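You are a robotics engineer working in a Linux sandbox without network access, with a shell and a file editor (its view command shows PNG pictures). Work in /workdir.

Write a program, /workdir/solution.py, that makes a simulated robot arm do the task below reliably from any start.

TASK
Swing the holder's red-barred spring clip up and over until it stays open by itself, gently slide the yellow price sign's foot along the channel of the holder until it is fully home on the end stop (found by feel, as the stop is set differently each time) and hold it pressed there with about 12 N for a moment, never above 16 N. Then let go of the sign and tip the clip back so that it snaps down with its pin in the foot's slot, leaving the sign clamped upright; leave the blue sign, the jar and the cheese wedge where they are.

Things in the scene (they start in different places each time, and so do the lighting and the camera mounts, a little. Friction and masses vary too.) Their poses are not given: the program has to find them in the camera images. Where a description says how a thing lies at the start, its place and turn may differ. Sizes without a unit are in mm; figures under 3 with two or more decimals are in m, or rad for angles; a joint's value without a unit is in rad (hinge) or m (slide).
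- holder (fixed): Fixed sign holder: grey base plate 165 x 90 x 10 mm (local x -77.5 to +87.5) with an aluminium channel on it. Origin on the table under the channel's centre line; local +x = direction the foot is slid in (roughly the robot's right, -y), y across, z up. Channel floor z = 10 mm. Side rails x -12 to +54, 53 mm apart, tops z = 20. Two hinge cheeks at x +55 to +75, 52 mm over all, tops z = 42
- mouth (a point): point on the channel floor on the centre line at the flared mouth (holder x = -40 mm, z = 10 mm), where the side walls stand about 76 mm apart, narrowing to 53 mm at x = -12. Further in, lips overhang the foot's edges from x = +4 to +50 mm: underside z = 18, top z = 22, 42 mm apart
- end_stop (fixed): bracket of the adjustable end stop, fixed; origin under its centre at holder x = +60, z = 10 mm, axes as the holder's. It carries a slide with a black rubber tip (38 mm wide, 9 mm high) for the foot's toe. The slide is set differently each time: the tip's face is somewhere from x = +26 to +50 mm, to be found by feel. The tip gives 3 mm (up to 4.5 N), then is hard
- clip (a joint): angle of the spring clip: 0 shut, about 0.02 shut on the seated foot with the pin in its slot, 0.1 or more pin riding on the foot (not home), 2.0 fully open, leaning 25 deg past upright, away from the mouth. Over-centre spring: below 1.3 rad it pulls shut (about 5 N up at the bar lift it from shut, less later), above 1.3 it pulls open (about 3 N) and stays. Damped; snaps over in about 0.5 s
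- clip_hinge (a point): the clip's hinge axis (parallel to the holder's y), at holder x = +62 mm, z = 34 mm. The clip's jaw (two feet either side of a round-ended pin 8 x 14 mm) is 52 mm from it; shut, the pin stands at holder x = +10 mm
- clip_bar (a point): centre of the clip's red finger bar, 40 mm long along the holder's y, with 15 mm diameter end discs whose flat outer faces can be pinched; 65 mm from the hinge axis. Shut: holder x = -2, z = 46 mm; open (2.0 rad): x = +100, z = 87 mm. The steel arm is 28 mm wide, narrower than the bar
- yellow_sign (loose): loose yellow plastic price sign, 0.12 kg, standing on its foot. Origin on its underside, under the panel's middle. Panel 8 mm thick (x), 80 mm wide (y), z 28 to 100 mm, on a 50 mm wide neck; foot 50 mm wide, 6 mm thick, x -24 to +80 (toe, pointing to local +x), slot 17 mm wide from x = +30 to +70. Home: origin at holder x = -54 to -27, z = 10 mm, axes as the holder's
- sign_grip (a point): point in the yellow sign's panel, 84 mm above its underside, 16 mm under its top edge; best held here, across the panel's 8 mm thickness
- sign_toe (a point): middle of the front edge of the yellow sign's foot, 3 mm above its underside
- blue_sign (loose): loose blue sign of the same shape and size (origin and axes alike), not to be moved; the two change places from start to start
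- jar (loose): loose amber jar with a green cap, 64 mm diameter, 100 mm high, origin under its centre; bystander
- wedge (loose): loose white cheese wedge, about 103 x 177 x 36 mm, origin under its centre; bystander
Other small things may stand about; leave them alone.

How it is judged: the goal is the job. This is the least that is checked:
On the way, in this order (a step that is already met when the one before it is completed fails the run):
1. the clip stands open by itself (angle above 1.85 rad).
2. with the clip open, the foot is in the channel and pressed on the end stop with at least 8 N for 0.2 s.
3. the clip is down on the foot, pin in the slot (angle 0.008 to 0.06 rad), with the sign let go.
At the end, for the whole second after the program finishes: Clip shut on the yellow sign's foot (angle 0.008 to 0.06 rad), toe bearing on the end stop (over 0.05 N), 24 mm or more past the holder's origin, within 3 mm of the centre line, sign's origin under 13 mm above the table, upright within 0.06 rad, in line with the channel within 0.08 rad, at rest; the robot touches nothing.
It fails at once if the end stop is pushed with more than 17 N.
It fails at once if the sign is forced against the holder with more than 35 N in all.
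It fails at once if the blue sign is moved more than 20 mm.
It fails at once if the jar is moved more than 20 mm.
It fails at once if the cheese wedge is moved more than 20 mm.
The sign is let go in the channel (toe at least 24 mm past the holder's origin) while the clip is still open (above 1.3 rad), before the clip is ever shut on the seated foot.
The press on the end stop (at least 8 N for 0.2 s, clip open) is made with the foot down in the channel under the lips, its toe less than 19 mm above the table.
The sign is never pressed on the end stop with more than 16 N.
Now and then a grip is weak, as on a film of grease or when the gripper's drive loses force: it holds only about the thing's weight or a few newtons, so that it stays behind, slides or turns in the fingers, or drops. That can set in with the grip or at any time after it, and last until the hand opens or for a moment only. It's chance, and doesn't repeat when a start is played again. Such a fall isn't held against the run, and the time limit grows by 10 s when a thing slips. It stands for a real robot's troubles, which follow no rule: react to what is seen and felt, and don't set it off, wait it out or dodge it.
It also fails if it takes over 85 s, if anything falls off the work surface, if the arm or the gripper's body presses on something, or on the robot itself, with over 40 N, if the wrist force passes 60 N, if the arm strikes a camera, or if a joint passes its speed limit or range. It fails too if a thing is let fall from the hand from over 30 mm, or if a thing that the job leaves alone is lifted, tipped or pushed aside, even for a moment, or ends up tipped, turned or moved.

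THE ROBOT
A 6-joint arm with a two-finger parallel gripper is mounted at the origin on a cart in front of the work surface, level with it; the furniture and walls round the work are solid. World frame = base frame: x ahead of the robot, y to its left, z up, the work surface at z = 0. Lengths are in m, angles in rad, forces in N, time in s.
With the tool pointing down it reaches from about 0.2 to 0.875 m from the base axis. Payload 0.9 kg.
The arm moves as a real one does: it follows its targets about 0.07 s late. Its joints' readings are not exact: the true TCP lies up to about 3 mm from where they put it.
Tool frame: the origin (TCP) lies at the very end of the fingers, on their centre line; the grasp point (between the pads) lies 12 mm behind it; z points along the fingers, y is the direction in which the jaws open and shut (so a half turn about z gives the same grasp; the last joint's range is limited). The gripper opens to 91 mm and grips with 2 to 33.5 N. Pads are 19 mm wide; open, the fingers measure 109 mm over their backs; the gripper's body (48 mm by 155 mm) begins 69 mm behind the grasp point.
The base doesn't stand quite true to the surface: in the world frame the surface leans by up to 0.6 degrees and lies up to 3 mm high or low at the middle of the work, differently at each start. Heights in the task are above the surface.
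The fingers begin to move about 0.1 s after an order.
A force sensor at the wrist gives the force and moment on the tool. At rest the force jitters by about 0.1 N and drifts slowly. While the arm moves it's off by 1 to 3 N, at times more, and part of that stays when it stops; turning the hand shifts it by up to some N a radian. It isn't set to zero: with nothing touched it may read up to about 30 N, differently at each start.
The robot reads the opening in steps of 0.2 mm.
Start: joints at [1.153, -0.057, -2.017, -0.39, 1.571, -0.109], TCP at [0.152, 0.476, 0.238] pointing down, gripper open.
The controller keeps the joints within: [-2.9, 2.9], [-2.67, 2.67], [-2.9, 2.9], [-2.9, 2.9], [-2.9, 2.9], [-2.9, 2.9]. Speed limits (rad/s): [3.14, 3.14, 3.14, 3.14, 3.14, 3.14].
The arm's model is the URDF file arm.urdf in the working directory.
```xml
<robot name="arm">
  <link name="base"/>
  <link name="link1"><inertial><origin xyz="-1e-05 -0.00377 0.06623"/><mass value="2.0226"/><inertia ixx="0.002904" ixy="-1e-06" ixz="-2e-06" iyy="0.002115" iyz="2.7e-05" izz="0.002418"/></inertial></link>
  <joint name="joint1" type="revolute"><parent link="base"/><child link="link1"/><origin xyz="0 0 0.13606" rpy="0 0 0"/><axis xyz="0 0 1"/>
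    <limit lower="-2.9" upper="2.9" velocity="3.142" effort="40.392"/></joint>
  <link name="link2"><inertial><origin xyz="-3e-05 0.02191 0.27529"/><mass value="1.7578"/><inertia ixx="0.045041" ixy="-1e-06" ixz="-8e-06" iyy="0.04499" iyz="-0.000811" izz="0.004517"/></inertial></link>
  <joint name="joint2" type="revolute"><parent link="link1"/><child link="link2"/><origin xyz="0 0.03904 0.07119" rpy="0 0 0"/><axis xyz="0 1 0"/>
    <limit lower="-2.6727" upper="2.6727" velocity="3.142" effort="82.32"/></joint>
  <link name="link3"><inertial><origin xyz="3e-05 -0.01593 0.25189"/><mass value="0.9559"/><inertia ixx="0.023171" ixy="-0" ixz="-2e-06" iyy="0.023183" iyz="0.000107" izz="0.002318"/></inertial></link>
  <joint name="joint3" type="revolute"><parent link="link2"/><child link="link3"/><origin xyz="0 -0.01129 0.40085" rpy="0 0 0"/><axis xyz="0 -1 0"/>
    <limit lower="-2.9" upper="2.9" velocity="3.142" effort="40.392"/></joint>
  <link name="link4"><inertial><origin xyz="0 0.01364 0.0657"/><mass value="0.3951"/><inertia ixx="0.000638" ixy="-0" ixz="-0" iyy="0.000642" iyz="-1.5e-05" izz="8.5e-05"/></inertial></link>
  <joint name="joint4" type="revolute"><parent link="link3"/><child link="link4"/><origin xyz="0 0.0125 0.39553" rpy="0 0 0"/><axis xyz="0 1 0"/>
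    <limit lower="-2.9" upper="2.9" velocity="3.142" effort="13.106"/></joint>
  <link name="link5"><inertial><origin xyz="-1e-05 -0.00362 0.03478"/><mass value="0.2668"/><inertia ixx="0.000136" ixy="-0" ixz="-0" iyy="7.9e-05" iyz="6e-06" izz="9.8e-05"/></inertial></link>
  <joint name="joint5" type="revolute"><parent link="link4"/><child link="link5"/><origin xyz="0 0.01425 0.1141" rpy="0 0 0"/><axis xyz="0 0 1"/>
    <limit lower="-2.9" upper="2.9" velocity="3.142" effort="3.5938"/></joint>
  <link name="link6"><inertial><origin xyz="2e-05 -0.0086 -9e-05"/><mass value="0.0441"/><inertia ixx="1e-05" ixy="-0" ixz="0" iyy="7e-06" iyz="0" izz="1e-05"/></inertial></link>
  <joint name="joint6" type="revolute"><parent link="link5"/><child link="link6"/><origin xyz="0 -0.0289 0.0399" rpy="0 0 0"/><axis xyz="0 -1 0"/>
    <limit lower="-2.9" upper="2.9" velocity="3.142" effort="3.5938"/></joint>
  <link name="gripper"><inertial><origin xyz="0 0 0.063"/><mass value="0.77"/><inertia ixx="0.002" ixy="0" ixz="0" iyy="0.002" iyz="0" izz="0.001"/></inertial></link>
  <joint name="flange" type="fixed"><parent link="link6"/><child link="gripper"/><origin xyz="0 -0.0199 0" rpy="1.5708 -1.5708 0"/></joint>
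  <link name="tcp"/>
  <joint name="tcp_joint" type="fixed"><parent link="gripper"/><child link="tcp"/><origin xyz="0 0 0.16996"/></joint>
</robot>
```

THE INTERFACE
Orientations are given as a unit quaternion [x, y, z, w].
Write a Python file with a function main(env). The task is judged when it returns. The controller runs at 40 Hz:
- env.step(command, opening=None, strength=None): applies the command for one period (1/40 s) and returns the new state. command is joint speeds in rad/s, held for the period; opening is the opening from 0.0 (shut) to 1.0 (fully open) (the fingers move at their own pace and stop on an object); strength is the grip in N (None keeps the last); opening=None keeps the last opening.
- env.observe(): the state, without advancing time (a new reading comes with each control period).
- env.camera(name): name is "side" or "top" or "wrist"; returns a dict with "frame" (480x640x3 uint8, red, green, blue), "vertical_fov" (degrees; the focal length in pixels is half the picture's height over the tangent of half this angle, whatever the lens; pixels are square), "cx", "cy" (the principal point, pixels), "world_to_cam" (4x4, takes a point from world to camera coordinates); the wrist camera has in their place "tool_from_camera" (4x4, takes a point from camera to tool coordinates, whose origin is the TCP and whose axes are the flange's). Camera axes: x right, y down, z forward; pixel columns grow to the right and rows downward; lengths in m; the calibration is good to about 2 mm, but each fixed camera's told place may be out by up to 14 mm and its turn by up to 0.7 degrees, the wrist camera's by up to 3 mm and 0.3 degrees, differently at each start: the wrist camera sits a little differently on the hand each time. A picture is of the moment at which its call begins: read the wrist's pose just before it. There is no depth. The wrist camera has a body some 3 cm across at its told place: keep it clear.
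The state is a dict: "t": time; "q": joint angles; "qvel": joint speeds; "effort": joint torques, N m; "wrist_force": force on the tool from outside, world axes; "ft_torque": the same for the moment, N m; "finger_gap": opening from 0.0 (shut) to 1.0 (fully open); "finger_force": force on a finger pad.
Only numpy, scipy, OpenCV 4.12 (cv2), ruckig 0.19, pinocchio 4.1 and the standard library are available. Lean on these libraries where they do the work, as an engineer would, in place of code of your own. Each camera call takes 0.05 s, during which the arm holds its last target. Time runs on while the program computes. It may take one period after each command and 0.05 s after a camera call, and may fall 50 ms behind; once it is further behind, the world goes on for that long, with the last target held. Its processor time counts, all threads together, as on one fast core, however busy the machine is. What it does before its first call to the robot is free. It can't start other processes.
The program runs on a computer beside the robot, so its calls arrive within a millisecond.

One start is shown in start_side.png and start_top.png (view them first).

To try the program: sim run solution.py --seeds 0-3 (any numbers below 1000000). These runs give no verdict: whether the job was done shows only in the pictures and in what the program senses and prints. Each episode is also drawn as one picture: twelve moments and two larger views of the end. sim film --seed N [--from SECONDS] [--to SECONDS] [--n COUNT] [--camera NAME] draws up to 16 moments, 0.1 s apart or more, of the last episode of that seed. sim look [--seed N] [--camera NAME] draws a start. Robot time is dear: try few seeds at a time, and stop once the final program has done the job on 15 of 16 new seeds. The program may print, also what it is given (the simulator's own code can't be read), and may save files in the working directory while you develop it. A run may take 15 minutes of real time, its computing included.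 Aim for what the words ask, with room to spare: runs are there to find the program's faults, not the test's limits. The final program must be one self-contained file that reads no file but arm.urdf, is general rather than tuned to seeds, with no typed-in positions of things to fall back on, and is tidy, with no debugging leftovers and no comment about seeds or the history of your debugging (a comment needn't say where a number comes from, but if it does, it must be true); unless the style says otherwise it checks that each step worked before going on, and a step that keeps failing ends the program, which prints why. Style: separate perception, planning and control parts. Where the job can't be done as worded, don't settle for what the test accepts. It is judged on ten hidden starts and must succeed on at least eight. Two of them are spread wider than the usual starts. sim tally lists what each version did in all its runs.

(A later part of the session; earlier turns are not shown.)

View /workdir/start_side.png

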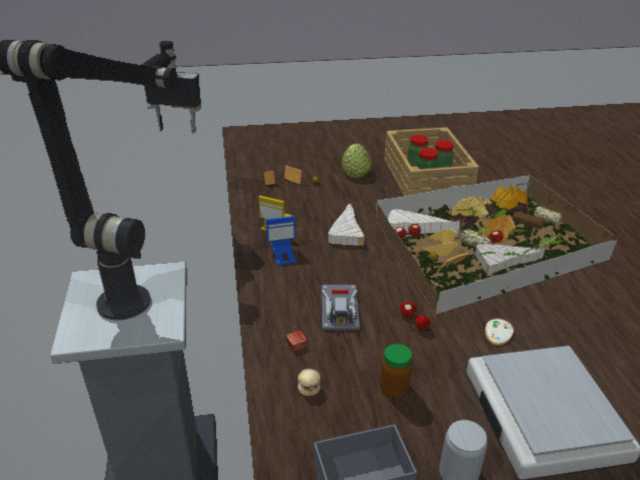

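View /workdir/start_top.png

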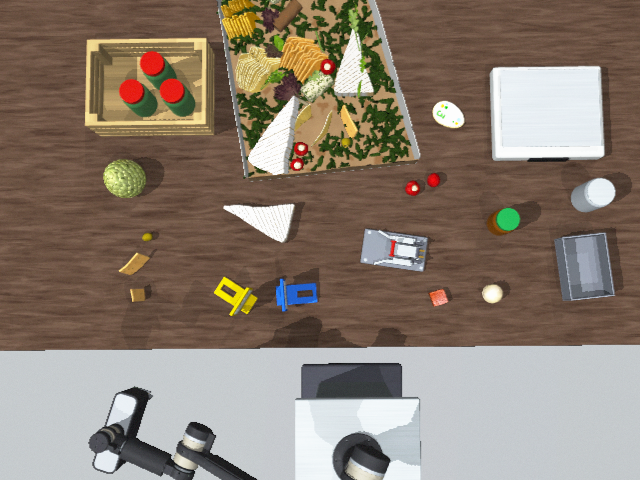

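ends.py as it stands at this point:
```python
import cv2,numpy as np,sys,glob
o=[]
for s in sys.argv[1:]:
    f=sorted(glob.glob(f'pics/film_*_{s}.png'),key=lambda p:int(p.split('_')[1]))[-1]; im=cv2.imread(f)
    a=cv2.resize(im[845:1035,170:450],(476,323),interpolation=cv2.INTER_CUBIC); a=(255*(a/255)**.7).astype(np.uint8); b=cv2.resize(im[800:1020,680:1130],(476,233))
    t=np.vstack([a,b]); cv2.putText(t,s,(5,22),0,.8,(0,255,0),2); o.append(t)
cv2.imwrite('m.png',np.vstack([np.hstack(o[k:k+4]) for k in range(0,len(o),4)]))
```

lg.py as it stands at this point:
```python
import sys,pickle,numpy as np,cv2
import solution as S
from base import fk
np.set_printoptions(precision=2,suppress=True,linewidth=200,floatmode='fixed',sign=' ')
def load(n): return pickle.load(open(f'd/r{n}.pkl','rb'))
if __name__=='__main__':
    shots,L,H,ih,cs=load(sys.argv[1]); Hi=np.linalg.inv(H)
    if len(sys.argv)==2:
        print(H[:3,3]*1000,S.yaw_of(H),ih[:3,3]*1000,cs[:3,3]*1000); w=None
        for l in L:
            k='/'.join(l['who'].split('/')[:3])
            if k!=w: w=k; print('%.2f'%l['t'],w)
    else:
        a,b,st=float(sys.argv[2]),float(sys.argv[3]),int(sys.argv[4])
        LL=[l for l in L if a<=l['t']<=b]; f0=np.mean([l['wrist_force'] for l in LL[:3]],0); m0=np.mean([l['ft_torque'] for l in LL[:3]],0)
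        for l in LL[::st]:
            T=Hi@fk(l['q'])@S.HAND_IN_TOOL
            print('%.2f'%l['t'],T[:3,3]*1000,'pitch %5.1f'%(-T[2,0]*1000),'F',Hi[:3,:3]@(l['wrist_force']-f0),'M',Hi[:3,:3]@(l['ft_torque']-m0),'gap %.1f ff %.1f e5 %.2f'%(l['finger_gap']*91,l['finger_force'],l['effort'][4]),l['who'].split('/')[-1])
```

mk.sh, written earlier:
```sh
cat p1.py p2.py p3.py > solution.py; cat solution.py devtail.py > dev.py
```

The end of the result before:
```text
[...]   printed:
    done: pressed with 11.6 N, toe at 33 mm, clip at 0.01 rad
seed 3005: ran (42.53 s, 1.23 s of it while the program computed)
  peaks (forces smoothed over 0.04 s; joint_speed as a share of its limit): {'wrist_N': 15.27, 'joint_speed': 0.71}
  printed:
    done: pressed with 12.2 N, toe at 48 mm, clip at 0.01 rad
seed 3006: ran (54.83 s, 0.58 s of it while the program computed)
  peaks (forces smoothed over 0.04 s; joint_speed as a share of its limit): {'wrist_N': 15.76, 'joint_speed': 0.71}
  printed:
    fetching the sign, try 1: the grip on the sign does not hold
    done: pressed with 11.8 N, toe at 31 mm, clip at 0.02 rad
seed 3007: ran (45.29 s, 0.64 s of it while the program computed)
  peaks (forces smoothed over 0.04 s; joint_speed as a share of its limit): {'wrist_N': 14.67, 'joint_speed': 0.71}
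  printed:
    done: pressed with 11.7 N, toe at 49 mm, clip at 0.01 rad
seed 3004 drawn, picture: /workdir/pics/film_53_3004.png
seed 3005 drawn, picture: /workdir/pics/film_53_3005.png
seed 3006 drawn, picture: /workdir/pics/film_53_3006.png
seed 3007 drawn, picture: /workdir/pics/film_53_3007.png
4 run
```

```bash
cd /workdir && sim run solution.py --seeds 3008-3011; python3 ends.py 3004 3005 3006 3007 3008 3009 3010 3011
```

View /workdir/m.png

View /workdir/pics/film_53_3006.png

```text
seed 3008: ran (44.5 s, 0.53 s of it while the program computed)
  peaks (forces smoothed over 0.04 s; joint_speed as a share of its limit): {'wrist_N': 14.19, 'joint_speed': 0.7}
  printed:
    done: pressed with 11.4 N, toe at 47 mm, clip at -0.02 rad
seed 3009: ran (41.08 s, 0.95 s of it while the program computed)
  peaks (forces smoothed over 0.04 s; joint_speed as a share of its limit): {'wrist_N': 17.7, 'joint_speed': 0.71}
  printed:
    done: pressed with 12.3 N, toe at 29 mm, clip at 0.03 rad
seed 3010: ran (46.18 s, 0.85 s of it while the program computed)
  peaks (forces smoothed over 0.04 s; joint_speed as a share of its limit): {'wrist_N': 17.02, 'joint_speed': 0.71}
  printed:
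    done: pressed with 11.8 N, toe at 48 mm, clip at 0.02 rad
seed 3011: ran (42.8 s, 0.65 s of it while the program computed)
  peaks (forces smoothed over 0.04 s; joint_speed as a share of its limit): {'wrist_N': 12.9, 'joint_speed': 0.7}
  printed:
    done: pressed with 11.5 N, toe at 49 mm, clip at 0.03 rad
seed 3008 drawn, picture: /workdir/pics/film_57_3008.png
seed 3009 drawn, picture: /workdir/pics/film_57_3009.png
seed 3010 drawn, picture: /workdir/pics/film_57_3010.png
seed 3011 drawn, picture: /workdir/pics/film_57_3011.png
4 run
```

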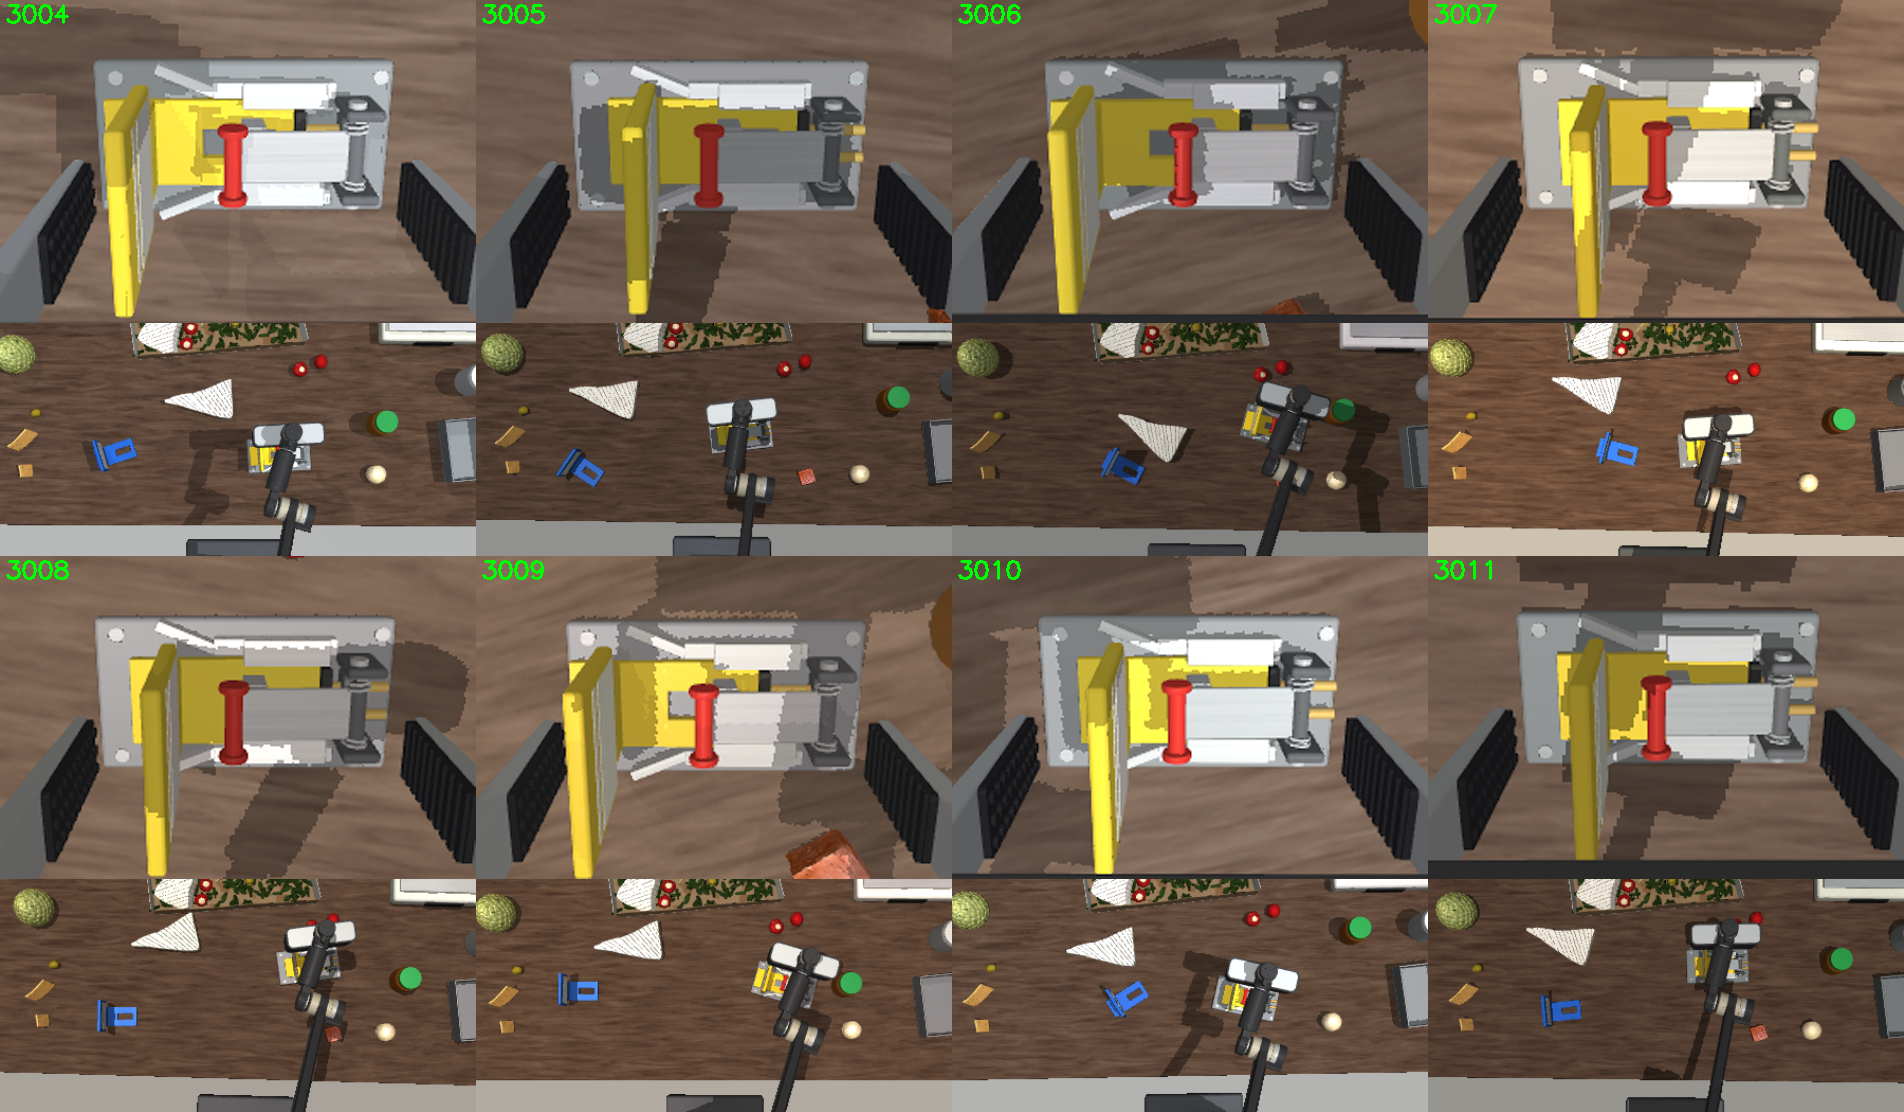

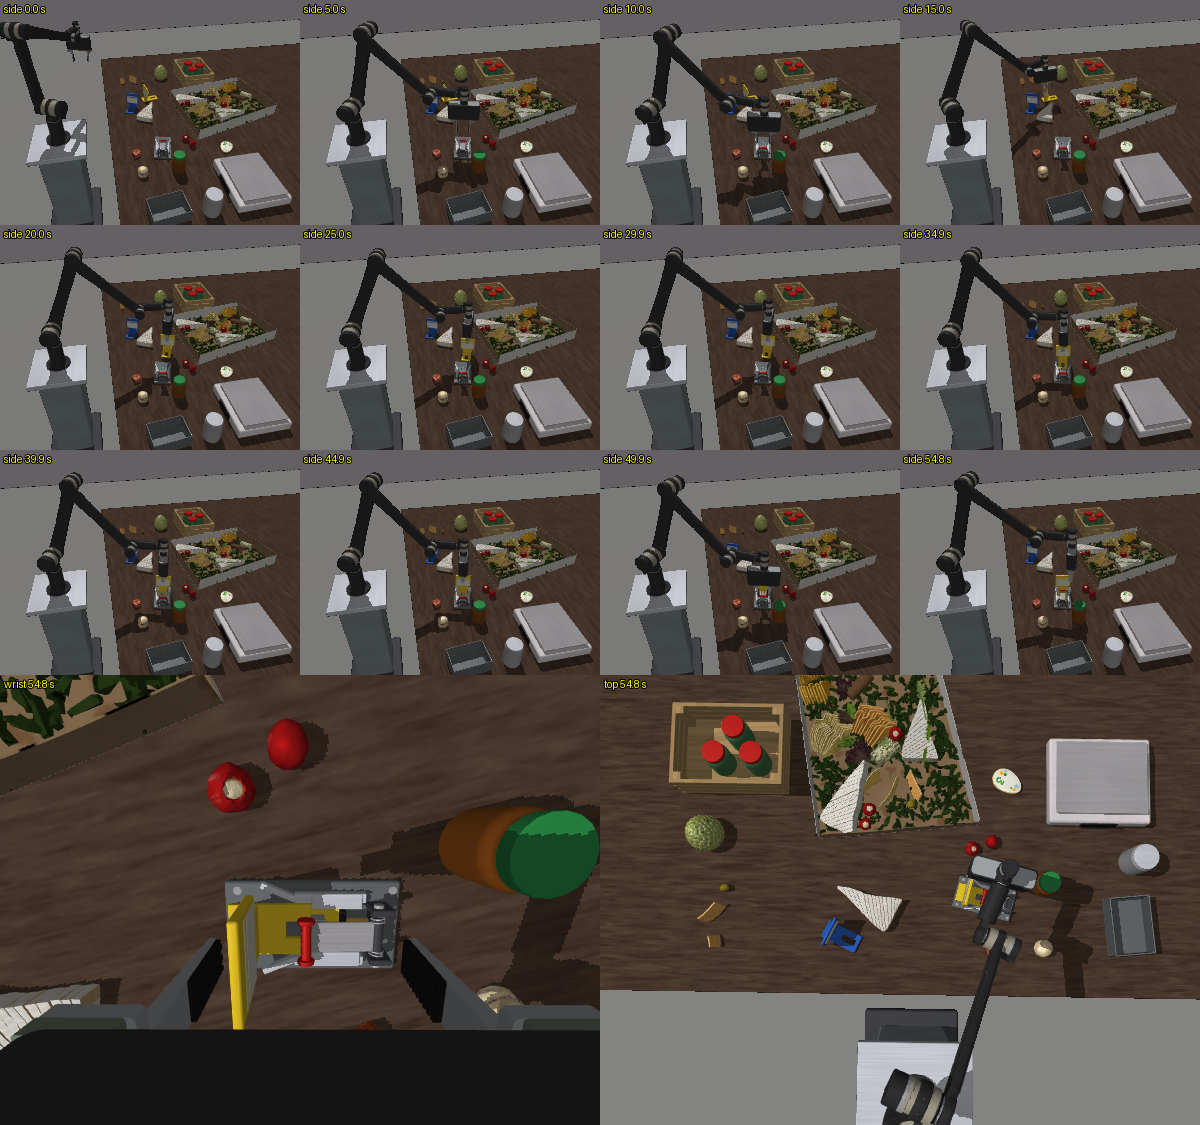

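```bash
cd /workdir && md5sum solution.py && sim run solution.py --seeds 3012-3015; python3 ends.py 3012 3013 3014 3015; cp m.png m1.png; cat diff.py; python3 diff.py $(seq 3000 3015); cp m.png m2.png
```

View /workdir/m1.png

View /workdir/m2.png

```bash
cd /workdir && sim run dev.py --seeds 3009; cat sm.py; python3 sm.py 15
```

```text
5cf9b36fe62fc061d05869b51b1839d0  solution.py
seed 3012: ran (44.84 s, 0.79 s of it while the program computed)
  peaks (forces smoothed over 0.04 s; joint_speed as a share of its limit): {'wrist_N': 14.6, 'joint_speed': 0.7}
  printed:
    done: pressed with 11.4 N, toe at 42 mm, clip at 0.05 rad
seed 3013: ran (22.86 s, 0.66 s of it while the program computed)
  peaks (forces smoothed over 0.04 s; joint_speed as a share of its limit): {'wrist_N': 14.33, 'joint_speed': 0.71}
  printed:
    fetching the sign, try 1: the grip on the sign does not hold
    fetching the sign, try 2: no standing yellow sign is in sight
    fetching the sign, try 3: no standing yellow sign is in sight
    fetching the sign, try 4: no standing yellow sign is in sight
    stopped: fetching the sign failed 4 times
seed 3014: ran (45.33 s, 0.7 s of it while the program computed)
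  peaks (forces smoothed over 0.04 s; joint_speed as a share of its limit): {'wrist_N': 13.25, 'joint_speed': 0.71}
  printed:
    done: pressed with 11.6 N, toe at 30 mm, clip at 0.00 rad
seed 3015: ran (43.62 s, 0.57 s of it while the program computed)
  peaks (forces smoothed over 0.04 s; joint_speed as a share of its limit): {'wrist_N': 12.14, 'joint_speed': 0.71}
  printed:
    done: pressed with 11.6 N, toe at 28 mm, clip at 0.02 rad
seed 3012 drawn, picture: /workdir/pics/film_61_3012.png
seed 3013 drawn, picture: /workdir/pics/film_61_3013.png
seed 3014 drawn, picture: /workdir/pics/film_61_3014.png
seed 3015 drawn, picture: /workdir/pics/film_61_3015.png
4 run
import subprocess,sys,cv2,numpy as np
o=[]
for s in sys.argv[1:]:
    r=subprocess.run(f'sim film --seed {s} --from 0 --n 2 --camera top'.split(),capture_output=True,text=True).stdout; im=cv2.imread(r.split('picture: ')[1].strip()).astype(int)
    a,b=im[:,:600],im[:,600:]; d=np.abs(a-b).max(2)>25; v=(a*.6).astype(np.uint8); v[d]=(255,0,255); v=v[120:340,70:545].copy(); cv2.putText(v,s,(5,20),0,.7,(0,255,0),2); o.append(v)
o+=[o[0]*0]*(-len(o)%4); cv2.imwrite('m.png',np.vstack([np.hstack(o[k:k+4]) for k in range(0,len(o),4)]))
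```

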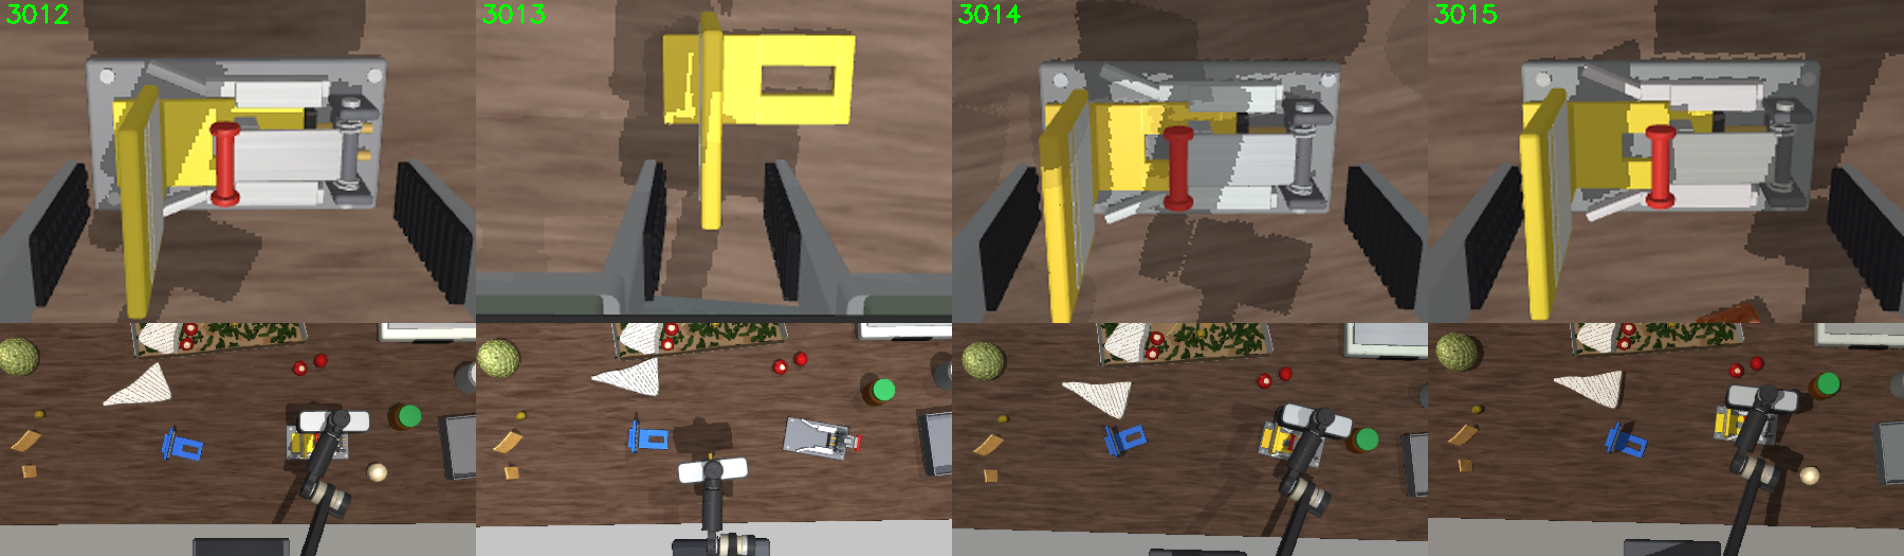

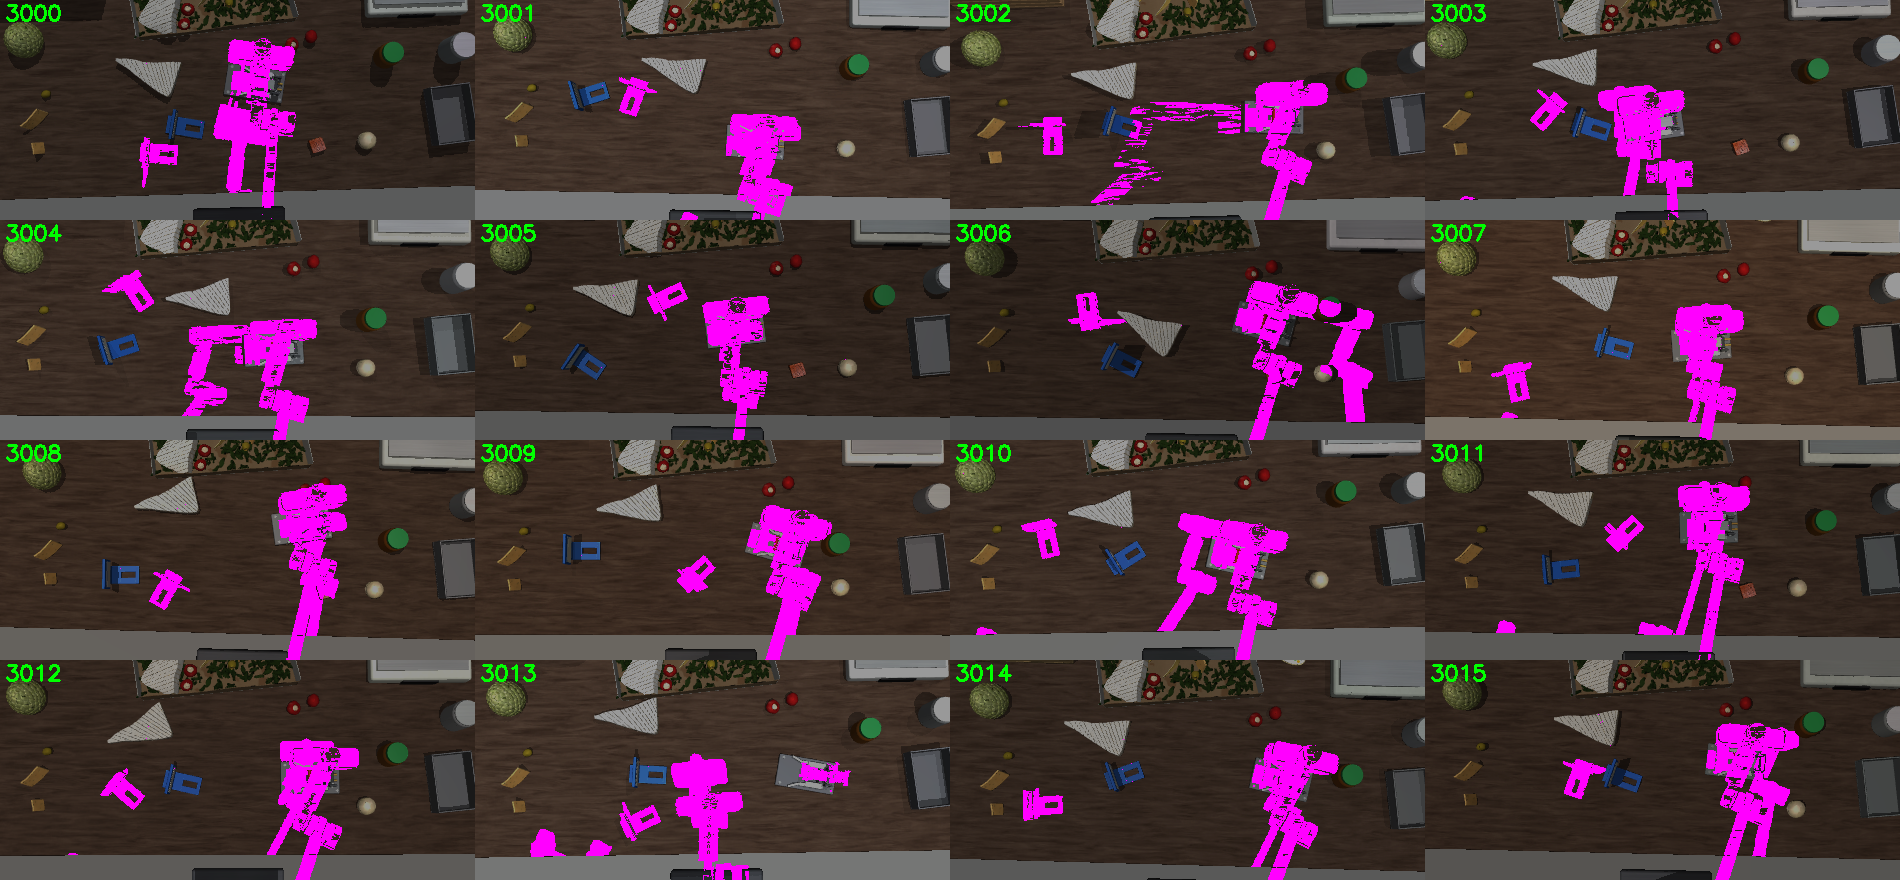

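```text
seed 3009: ran (40.66 s, 0.41 s of it while the program computed)
  peaks (forces smoothed over 0.04 s; joint_speed as a share of its limit): {'wrist_N': 17.72, 'joint_speed': 0.7}
  printed:
    done: pressed with 12.5 N, toe at 29 mm, clip at 0.04 rad
    find_ 0.83/0.006 | measu 0.75/0.011 | measu 0.78/0.010 | measu 0.67/0.009 | stand 0.70/0.000 | stand 0.52/0.002
    program end 39.2917
    log 15
seed 3009 drawn, picture: /workdir/pics/film_62_3009.png
1 run
from lg import *
for n in sys.argv[1:]:
    shots,L,H,ih,cs=load(n); R=H[:3,:3].T
    f0=np.mean([l['wrist_force'] for l in L if l['who'].endswith('line_up')][-6:],0); print('log',n,'cam',cs[:2,3]*1000,'ih',ih[:3,3]*1000)
    for k in ('seat_sign$','slide_to_stop','press','ease_off'):
        Q=[l for l in L if k in l['who']+'$']; F=np.array([R@(l['wrist_force']-f0) for l in Q]); P=np.array([(np.linalg.inv(H)@fk(l['q']))[:3,3] for l in Q])*1000
        print('  %-14s %.1fs'%(k,len(Q)/40),'min',F.min(0),'max',F.max(0),'last',F[-4:].mean(0),'pos',P[-1])
log 15 cam [ 0.58  3.39] ih [ -0.27   0.65 -58.91]
  seat_sign$     0.9s min [-0.38 -0.49 -0.13] max [ 0.21  0.20  2.65] last [-0.27 -0.37  1.83] pos [-110.72   -0.05   70.65]
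  slide_to_stop  4.4s min [-3.08 -1.13  0.30] max [-0.09  0.59  5.13] last [-2.80 -1.02  2.17] pos [-48.57  -0.30  71.64]
  press          2.6s min [-12.87  -1.79   2.28] max [-3.30 -1.09  3.45] last [-12.80  -1.17   2.71] pos [-46.08  -0.52  72.84]
  ease_off       2.2s min [-12.77  -1.27  -0.73] max [-1.95  1.58  2.64] last [-2.02  0.41  1.28] pos [-49.29  -0.52  71.49]
```

```bash
cd /workdir && python3 - <<'E'
from lg import *
shots,L,H,ih,cs=load(15); F=np.array([l['wrist_force'] for l in L]); F-=F[:4].mean(0); n=np.linalg.norm(F,axis=1); i=n.argmax(); print('3009 peak',n[i],L[i]['t'],L[i]['who'])
E
sim film --seed 3013 --from 14 --to 22.8 --n 16 --camera wrist | tee o.txt; cp $(sed -n 's/.*picture: //p' o.txt) m.png; cat mk.sh; grep -n "^FAULTS\|FAULTS *=" f1.py f2.py
```

View /workdir/m.png

```text
3009 peak 17.862995473825958 8.3917 open_clip/swing_clip/lead_bar
picture: /workdir/pics/part_38_3013.png
cat p1.py p2.py p3.py > solution.py; cat solution.py devtail.py > dev.py
f1.py:1088:FAULTS=[]
f1.py:1124:FAULTS+=[('lead_bar',lambda j,t:t>0.8,(40,41,2)),('press',lambda j,t:j.resistance()>10,(8,0,3)),('lead_bar',lambda j,t:t>0.3,(40,41,2))]
f2.py:1088:FAULTS=[]
f2.py:1124:FAULTS+=[('carry',lambda j,t:t>2.0,(8,8.6,2)),('carry',lambda j,t:j.toe()>-0.06 and abs((np.linalg.inv(j.holder)@j.arm.hand())[1,3])<0.03,(8,8.6,2)),('line_up',lambda j,t:j.arm.target[2]<j.holder[2,3]+0.082,(8,8.6,2))]
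```

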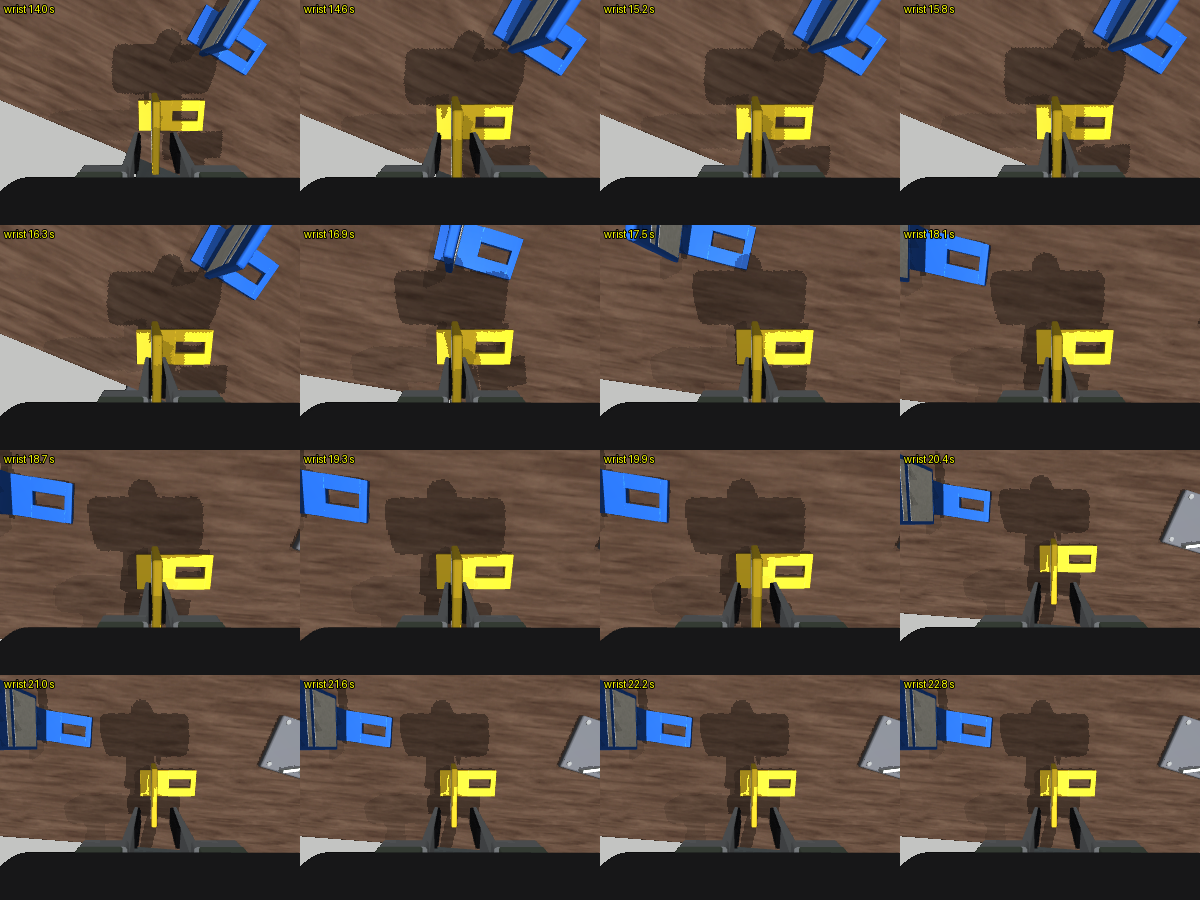

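```bash
cd /workdir && sim run dev.py --seeds 3013; cat > t15.py <<'E'
from lg import *
shots,L,H,ih,cs=load(16); hand=lambda c:fk(c['q'])@S.HAND_IN_TOOL
def view(c): return S.View(c,hand(c)@cs@S.HAND_IN_TOOL@c['tool_from_camera'])
look=[s for s in shots if 'look_at' in s['who']]; car=[s for s in shots if 'carry' in s['who']]
rows=[]
for c in (look[0],car[0],car[-1],look[-1]):
    v=view(c); f=v.rgb.astype(int); y=np.minimum(f[...,0],f[...,1])-f[...,2]
    rows.append(np.hstack([a[140:400,220:500] for a in (v.rgb[...,::-1],np.dstack([v.yellow()*255]*3),np.dstack([np.clip(y*1.5,0,255)]*3))]).astype(np.uint8))
cv2.imwrite('m.png',cv2.resize(np.vstack(rows),None,fx=1.5,fy=1.5))
print(v.rgb[200:290:3,400]); print(v.hsv[200:290:3,400])
E
python3 t15.py
```

View /workdir/m.png

```text
seed 3013: ran (43.88 s, 0.76 s of it while the program computed)
  peaks (forces smoothed over 0.04 s; joint_speed as a share of its limit): {'wrist_N': 14.11, 'joint_speed': 0.71}
  printed:
    done: pressed with 11.5 N, toe at 36 mm, clip at 0.03 rad
    find_ 0.86/0.032 | measu 0.57/0.009 | measu 0.66/0.020 | measu 0.61/0.011 | stand 0.65/0.000 | stand 0.50/0.004
    program end 42.475
    log 16
seed 3013 drawn, picture: /workdir/pics/film_63_3013.png
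1 run
[[ 137  109   86]
 [ 145  116   93]
 [ 147  118   94]
 [ 140  112   87]
 [ 130  104   77]
 [ 133  108   80]
 [ 132  106   79]
 [ 133  108   79]
 [ 125  104   73]
 [ 155  142   54]
 [ 246  245   82]
 [ 246  246   84]
 [ 246  246   86]
 [ 246  246   82]
 [ 246  246   84]
 [ 246  246   83]
 [ 171  160   70]
 [ 115   97   66]
 [ 115   97   66]
 [ 113   96   63]
 [ 113   95   64]
 [ 125  106   59]
 [ 211  181   48]
 [ 230  205   52]
 [ 231  205   53]
 [ 231  206   54]
 [ 230  204   52]
 [ 229  203   52]
 [ 155  130   59]
 [ 111   94   68]]
[[  14   95  137]
 [  13   91  145]
 [  14   92  147]
 [  14   97  140]
 [  15  104  130]
 [  16  102  133]
 [  15  102  132]
 [  16  104  133]
 [  18  106  125]
 [  26  166  155]
 [  30  170  246]
 [  30  168  246]
 [  30  166  246]
 [  30  170  246]
 [  30  168  246]
 [  30  169  246]
 [  27  151  171]
 [  19  109  115]
 [  19  109  115]
 [  20  113  113]
 [  19  111  113]
 [  21  135  125]
 [  24  197  211]
 [  26  197  230]
 [  26  197  231]
 [  26  195  231]
 [  26  197  230]
 [  26  197  229]
 [  22  158  155]
 [  18   99  111]]
```

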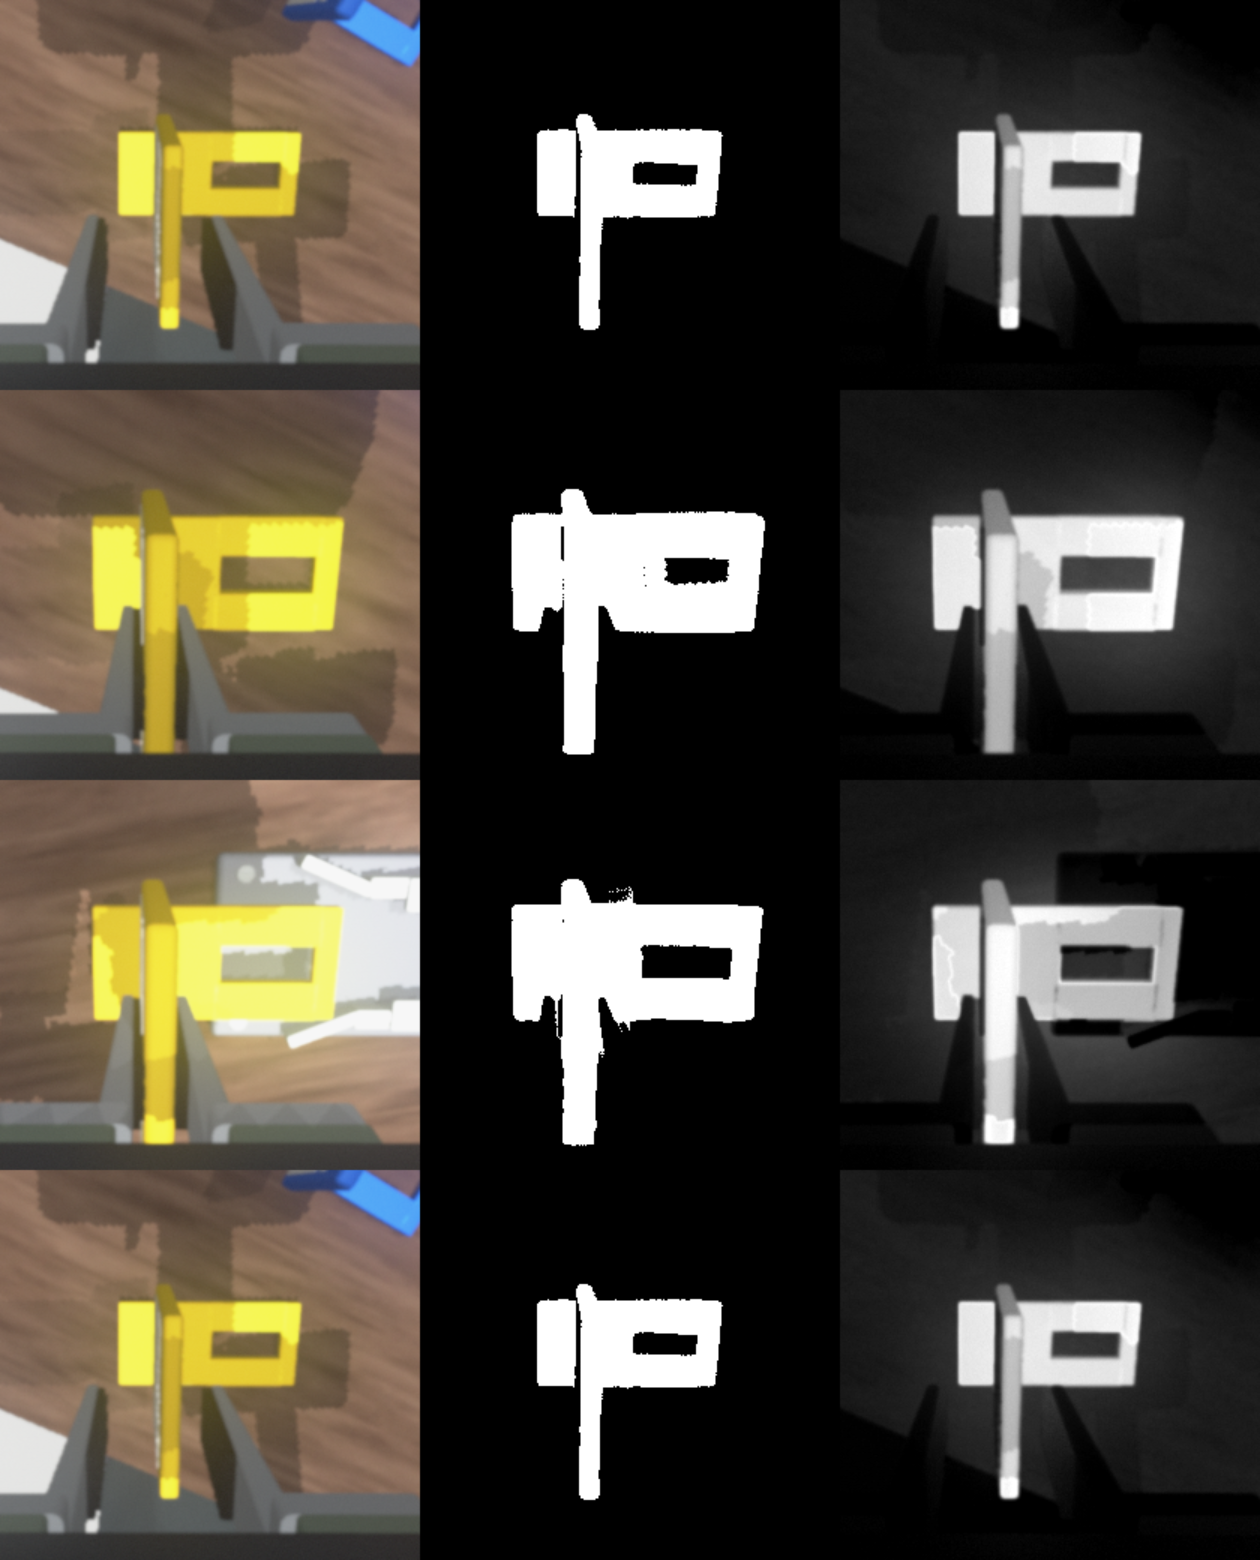

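```bash
cd /workdir && cat > t16.py <<'E'
from lg import *
shots,L,H,ih,cs=load(16); hand=lambda c:fk(c['q'])@S.HAND_IN_TOOL
def view(c): return S.View(c,hand(c)@cs@S.HAND_IN_TOOL@c['tool_from_camera'])
i=max(i for i,s in enumerate(shots) if s['who']=='fetch_sign/grip_sign'); v=view(shots[i])
Y,q=S.fit_sign(v,hand(shots[i])@ih,(10,4,2),[.002,.005,.002,.02,.005,.02]); h=S.HeldSign(v,Y); print(q)
T=[]
for s in shots[i:]:
    if 'fetch' in s['who']:
        v=view(s); d,f=S.nearest_edges(v,v.yellow(),h.pixels,h.normals,4); print('%.1f %.2f'%(s['t'],np.mean(f&(np.abs(d)<1.5))),end=' | ')
        T.append(np.vstack([a[170:400,240:490] for a in (v.rgb[...,::-1],np.dstack([v.yellow()*255]*3))]))
T=T[::2][:7]; cv2.imwrite('m.png',np.hstack(T))
E
python3 t16.py
```

View /workdir/m.png

```text
0.5709876543209876
15.5 1.00 | 15.6 0.99 | 15.9 0.98 | 16.2 0.95 | 16.5 0.95 | 16.8 0.89 | 17.1 0.84 | 17.4 0.82 | 17.7 0.76 | 18.1 0.71 | 18.4 0.70 | 18.7 0.71 | 19.0 0.73 | 19.3 0.76 | 19.6 0.81 | 19.9 0.94 | 20.3 0.95 |
```

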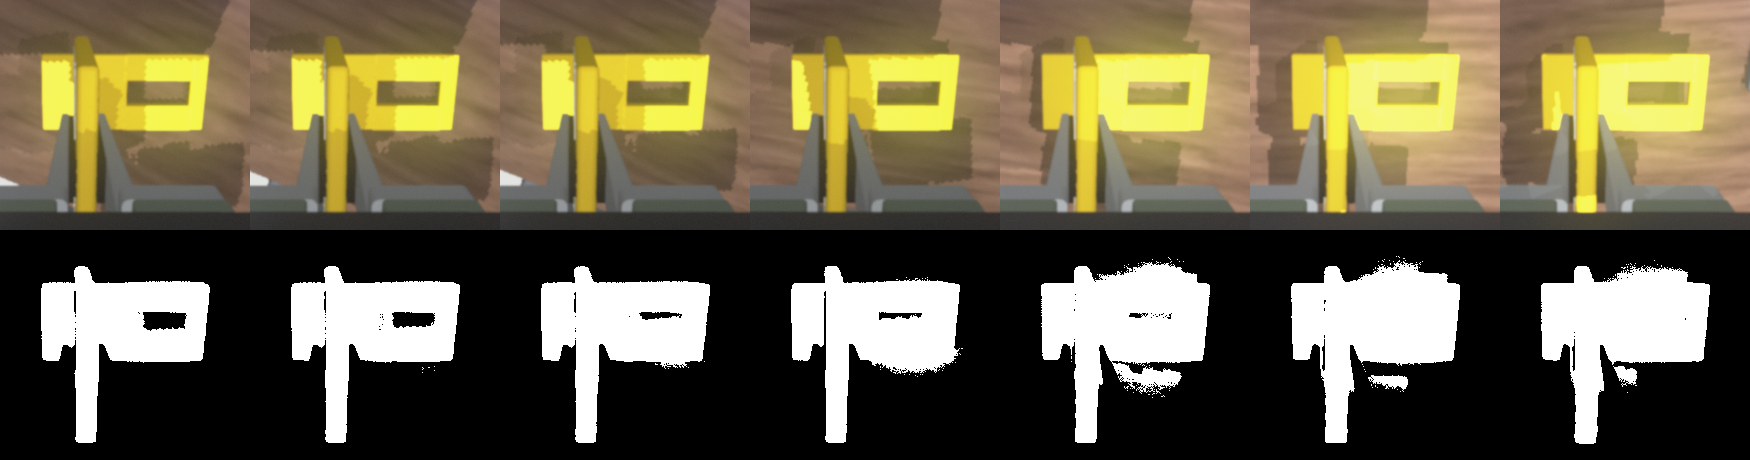

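```bash
cd /workdir && sim film --seed 3006 --from 18.5 --to 23.5 --n 16 --camera wrist | tee o.txt; cp $(sed -n 's/.*picture: //p' o.txt) m.png; md5sum solution.py; grep -n "^import\|^from\|open(\|Urdf\|seed" solution.py; sim tally
```

View /workdir/m.png

```text
picture: /workdir/pics/part_39_3006.png
5cf9b36fe62fc061d05869b51b1839d0  solution.py
6:import itertools
7:from collections import deque
9:import cv2
10:import numpy as np
11:import pinocchio as pin
12:import ruckig
13:from scipy import interpolate, ndimage, optimize, sparse
14:from scipy.sparse.csgraph import dijkstra
567:        self.model = pin.buildModelFromUrdf("arm.urdf")
versions 1-7: 7 runs
version 8, f2.py: 1 runs, on seeds 3; peak wrist force 15 N, highest fall 6 mm, largest shift of a thing to be left alone 0 mm
version 9, dev.py: 4 runs, on seeds 25,54,63,75; peak wrist force 14 N, highest fall 0 mm, largest shift of a thing to be left alone 0 mm
version 10, dev.py: 1 runs, on seeds 25; peak wrist force 14 N, highest fall 0 mm, largest shift of a thing to be left alone 0 mm
version 11, solution.py: 4 runs, on seeds 1000-1003; peak wrist force 14 N, highest fall 0 mm, largest shift of a thing to be left alone 0 mm
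version 12, solution.py: 10 runs, on seeds 1004-1009,5112,5129,5212,5232; peak wrist force 17 N, highest fall 0 mm, largest shift of a thing to be left alone 0 mm
version 13, dev.py: 2 runs, on seeds 1006,5212; peak wrist force 18 N, highest fall 0 mm, largest shift of a thing to be left alone 0 mm
version 14, solution.py: 8 runs, on seeds 2000-2007; peak wrist force 17 N, highest fall 0 mm, largest shift of a thing to be left alone 0 mm
version 15, dev.py: 1 runs, on seeds 2000; peak wrist force 1 N, highest fall 0 mm, largest shift of a thing to be left alone 0 mm
version 16, solution.py: 5 runs, on seeds 2000,2012,2026,2049,2061; peak wrist force 16 N, highest fall 0 mm, largest shift of a thing to be left alone 0 mm
version 17, dev.py: 1 runs, on seeds 2026; peak wrist force 16 N, highest fall 0 mm, largest shift of a thing to be left alone 0 mm
version 18, solution.py as it stands: 17 runs, on seeds 2000,3000-3015; peak wrist force 18 N, highest fall 2 mm, largest shift of a thing to be left alone 0 mm
version 19, dev.py: 2 runs, on seeds 3009,3013; peak wrist force 18 N, highest fall 0 mm, largest shift of a thing to be left alone 0 mm
```

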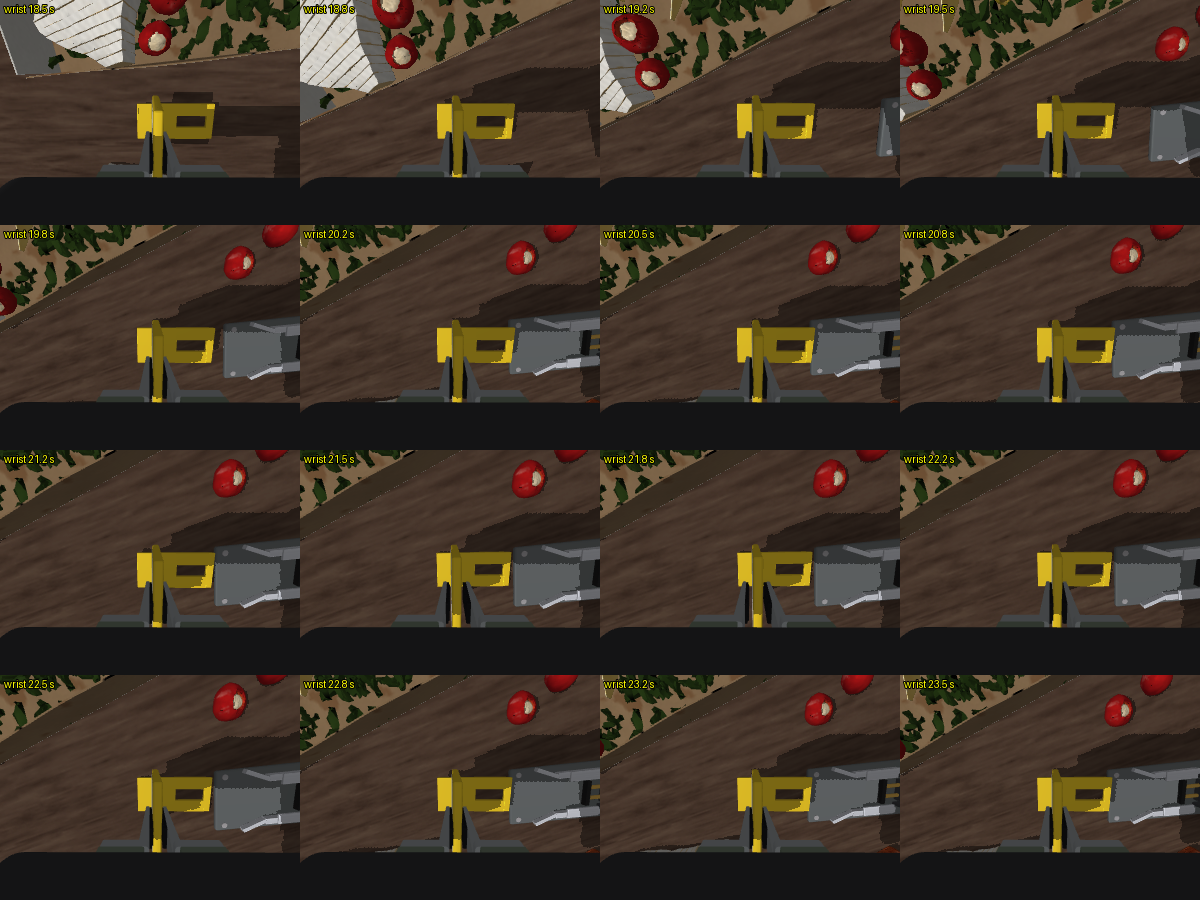

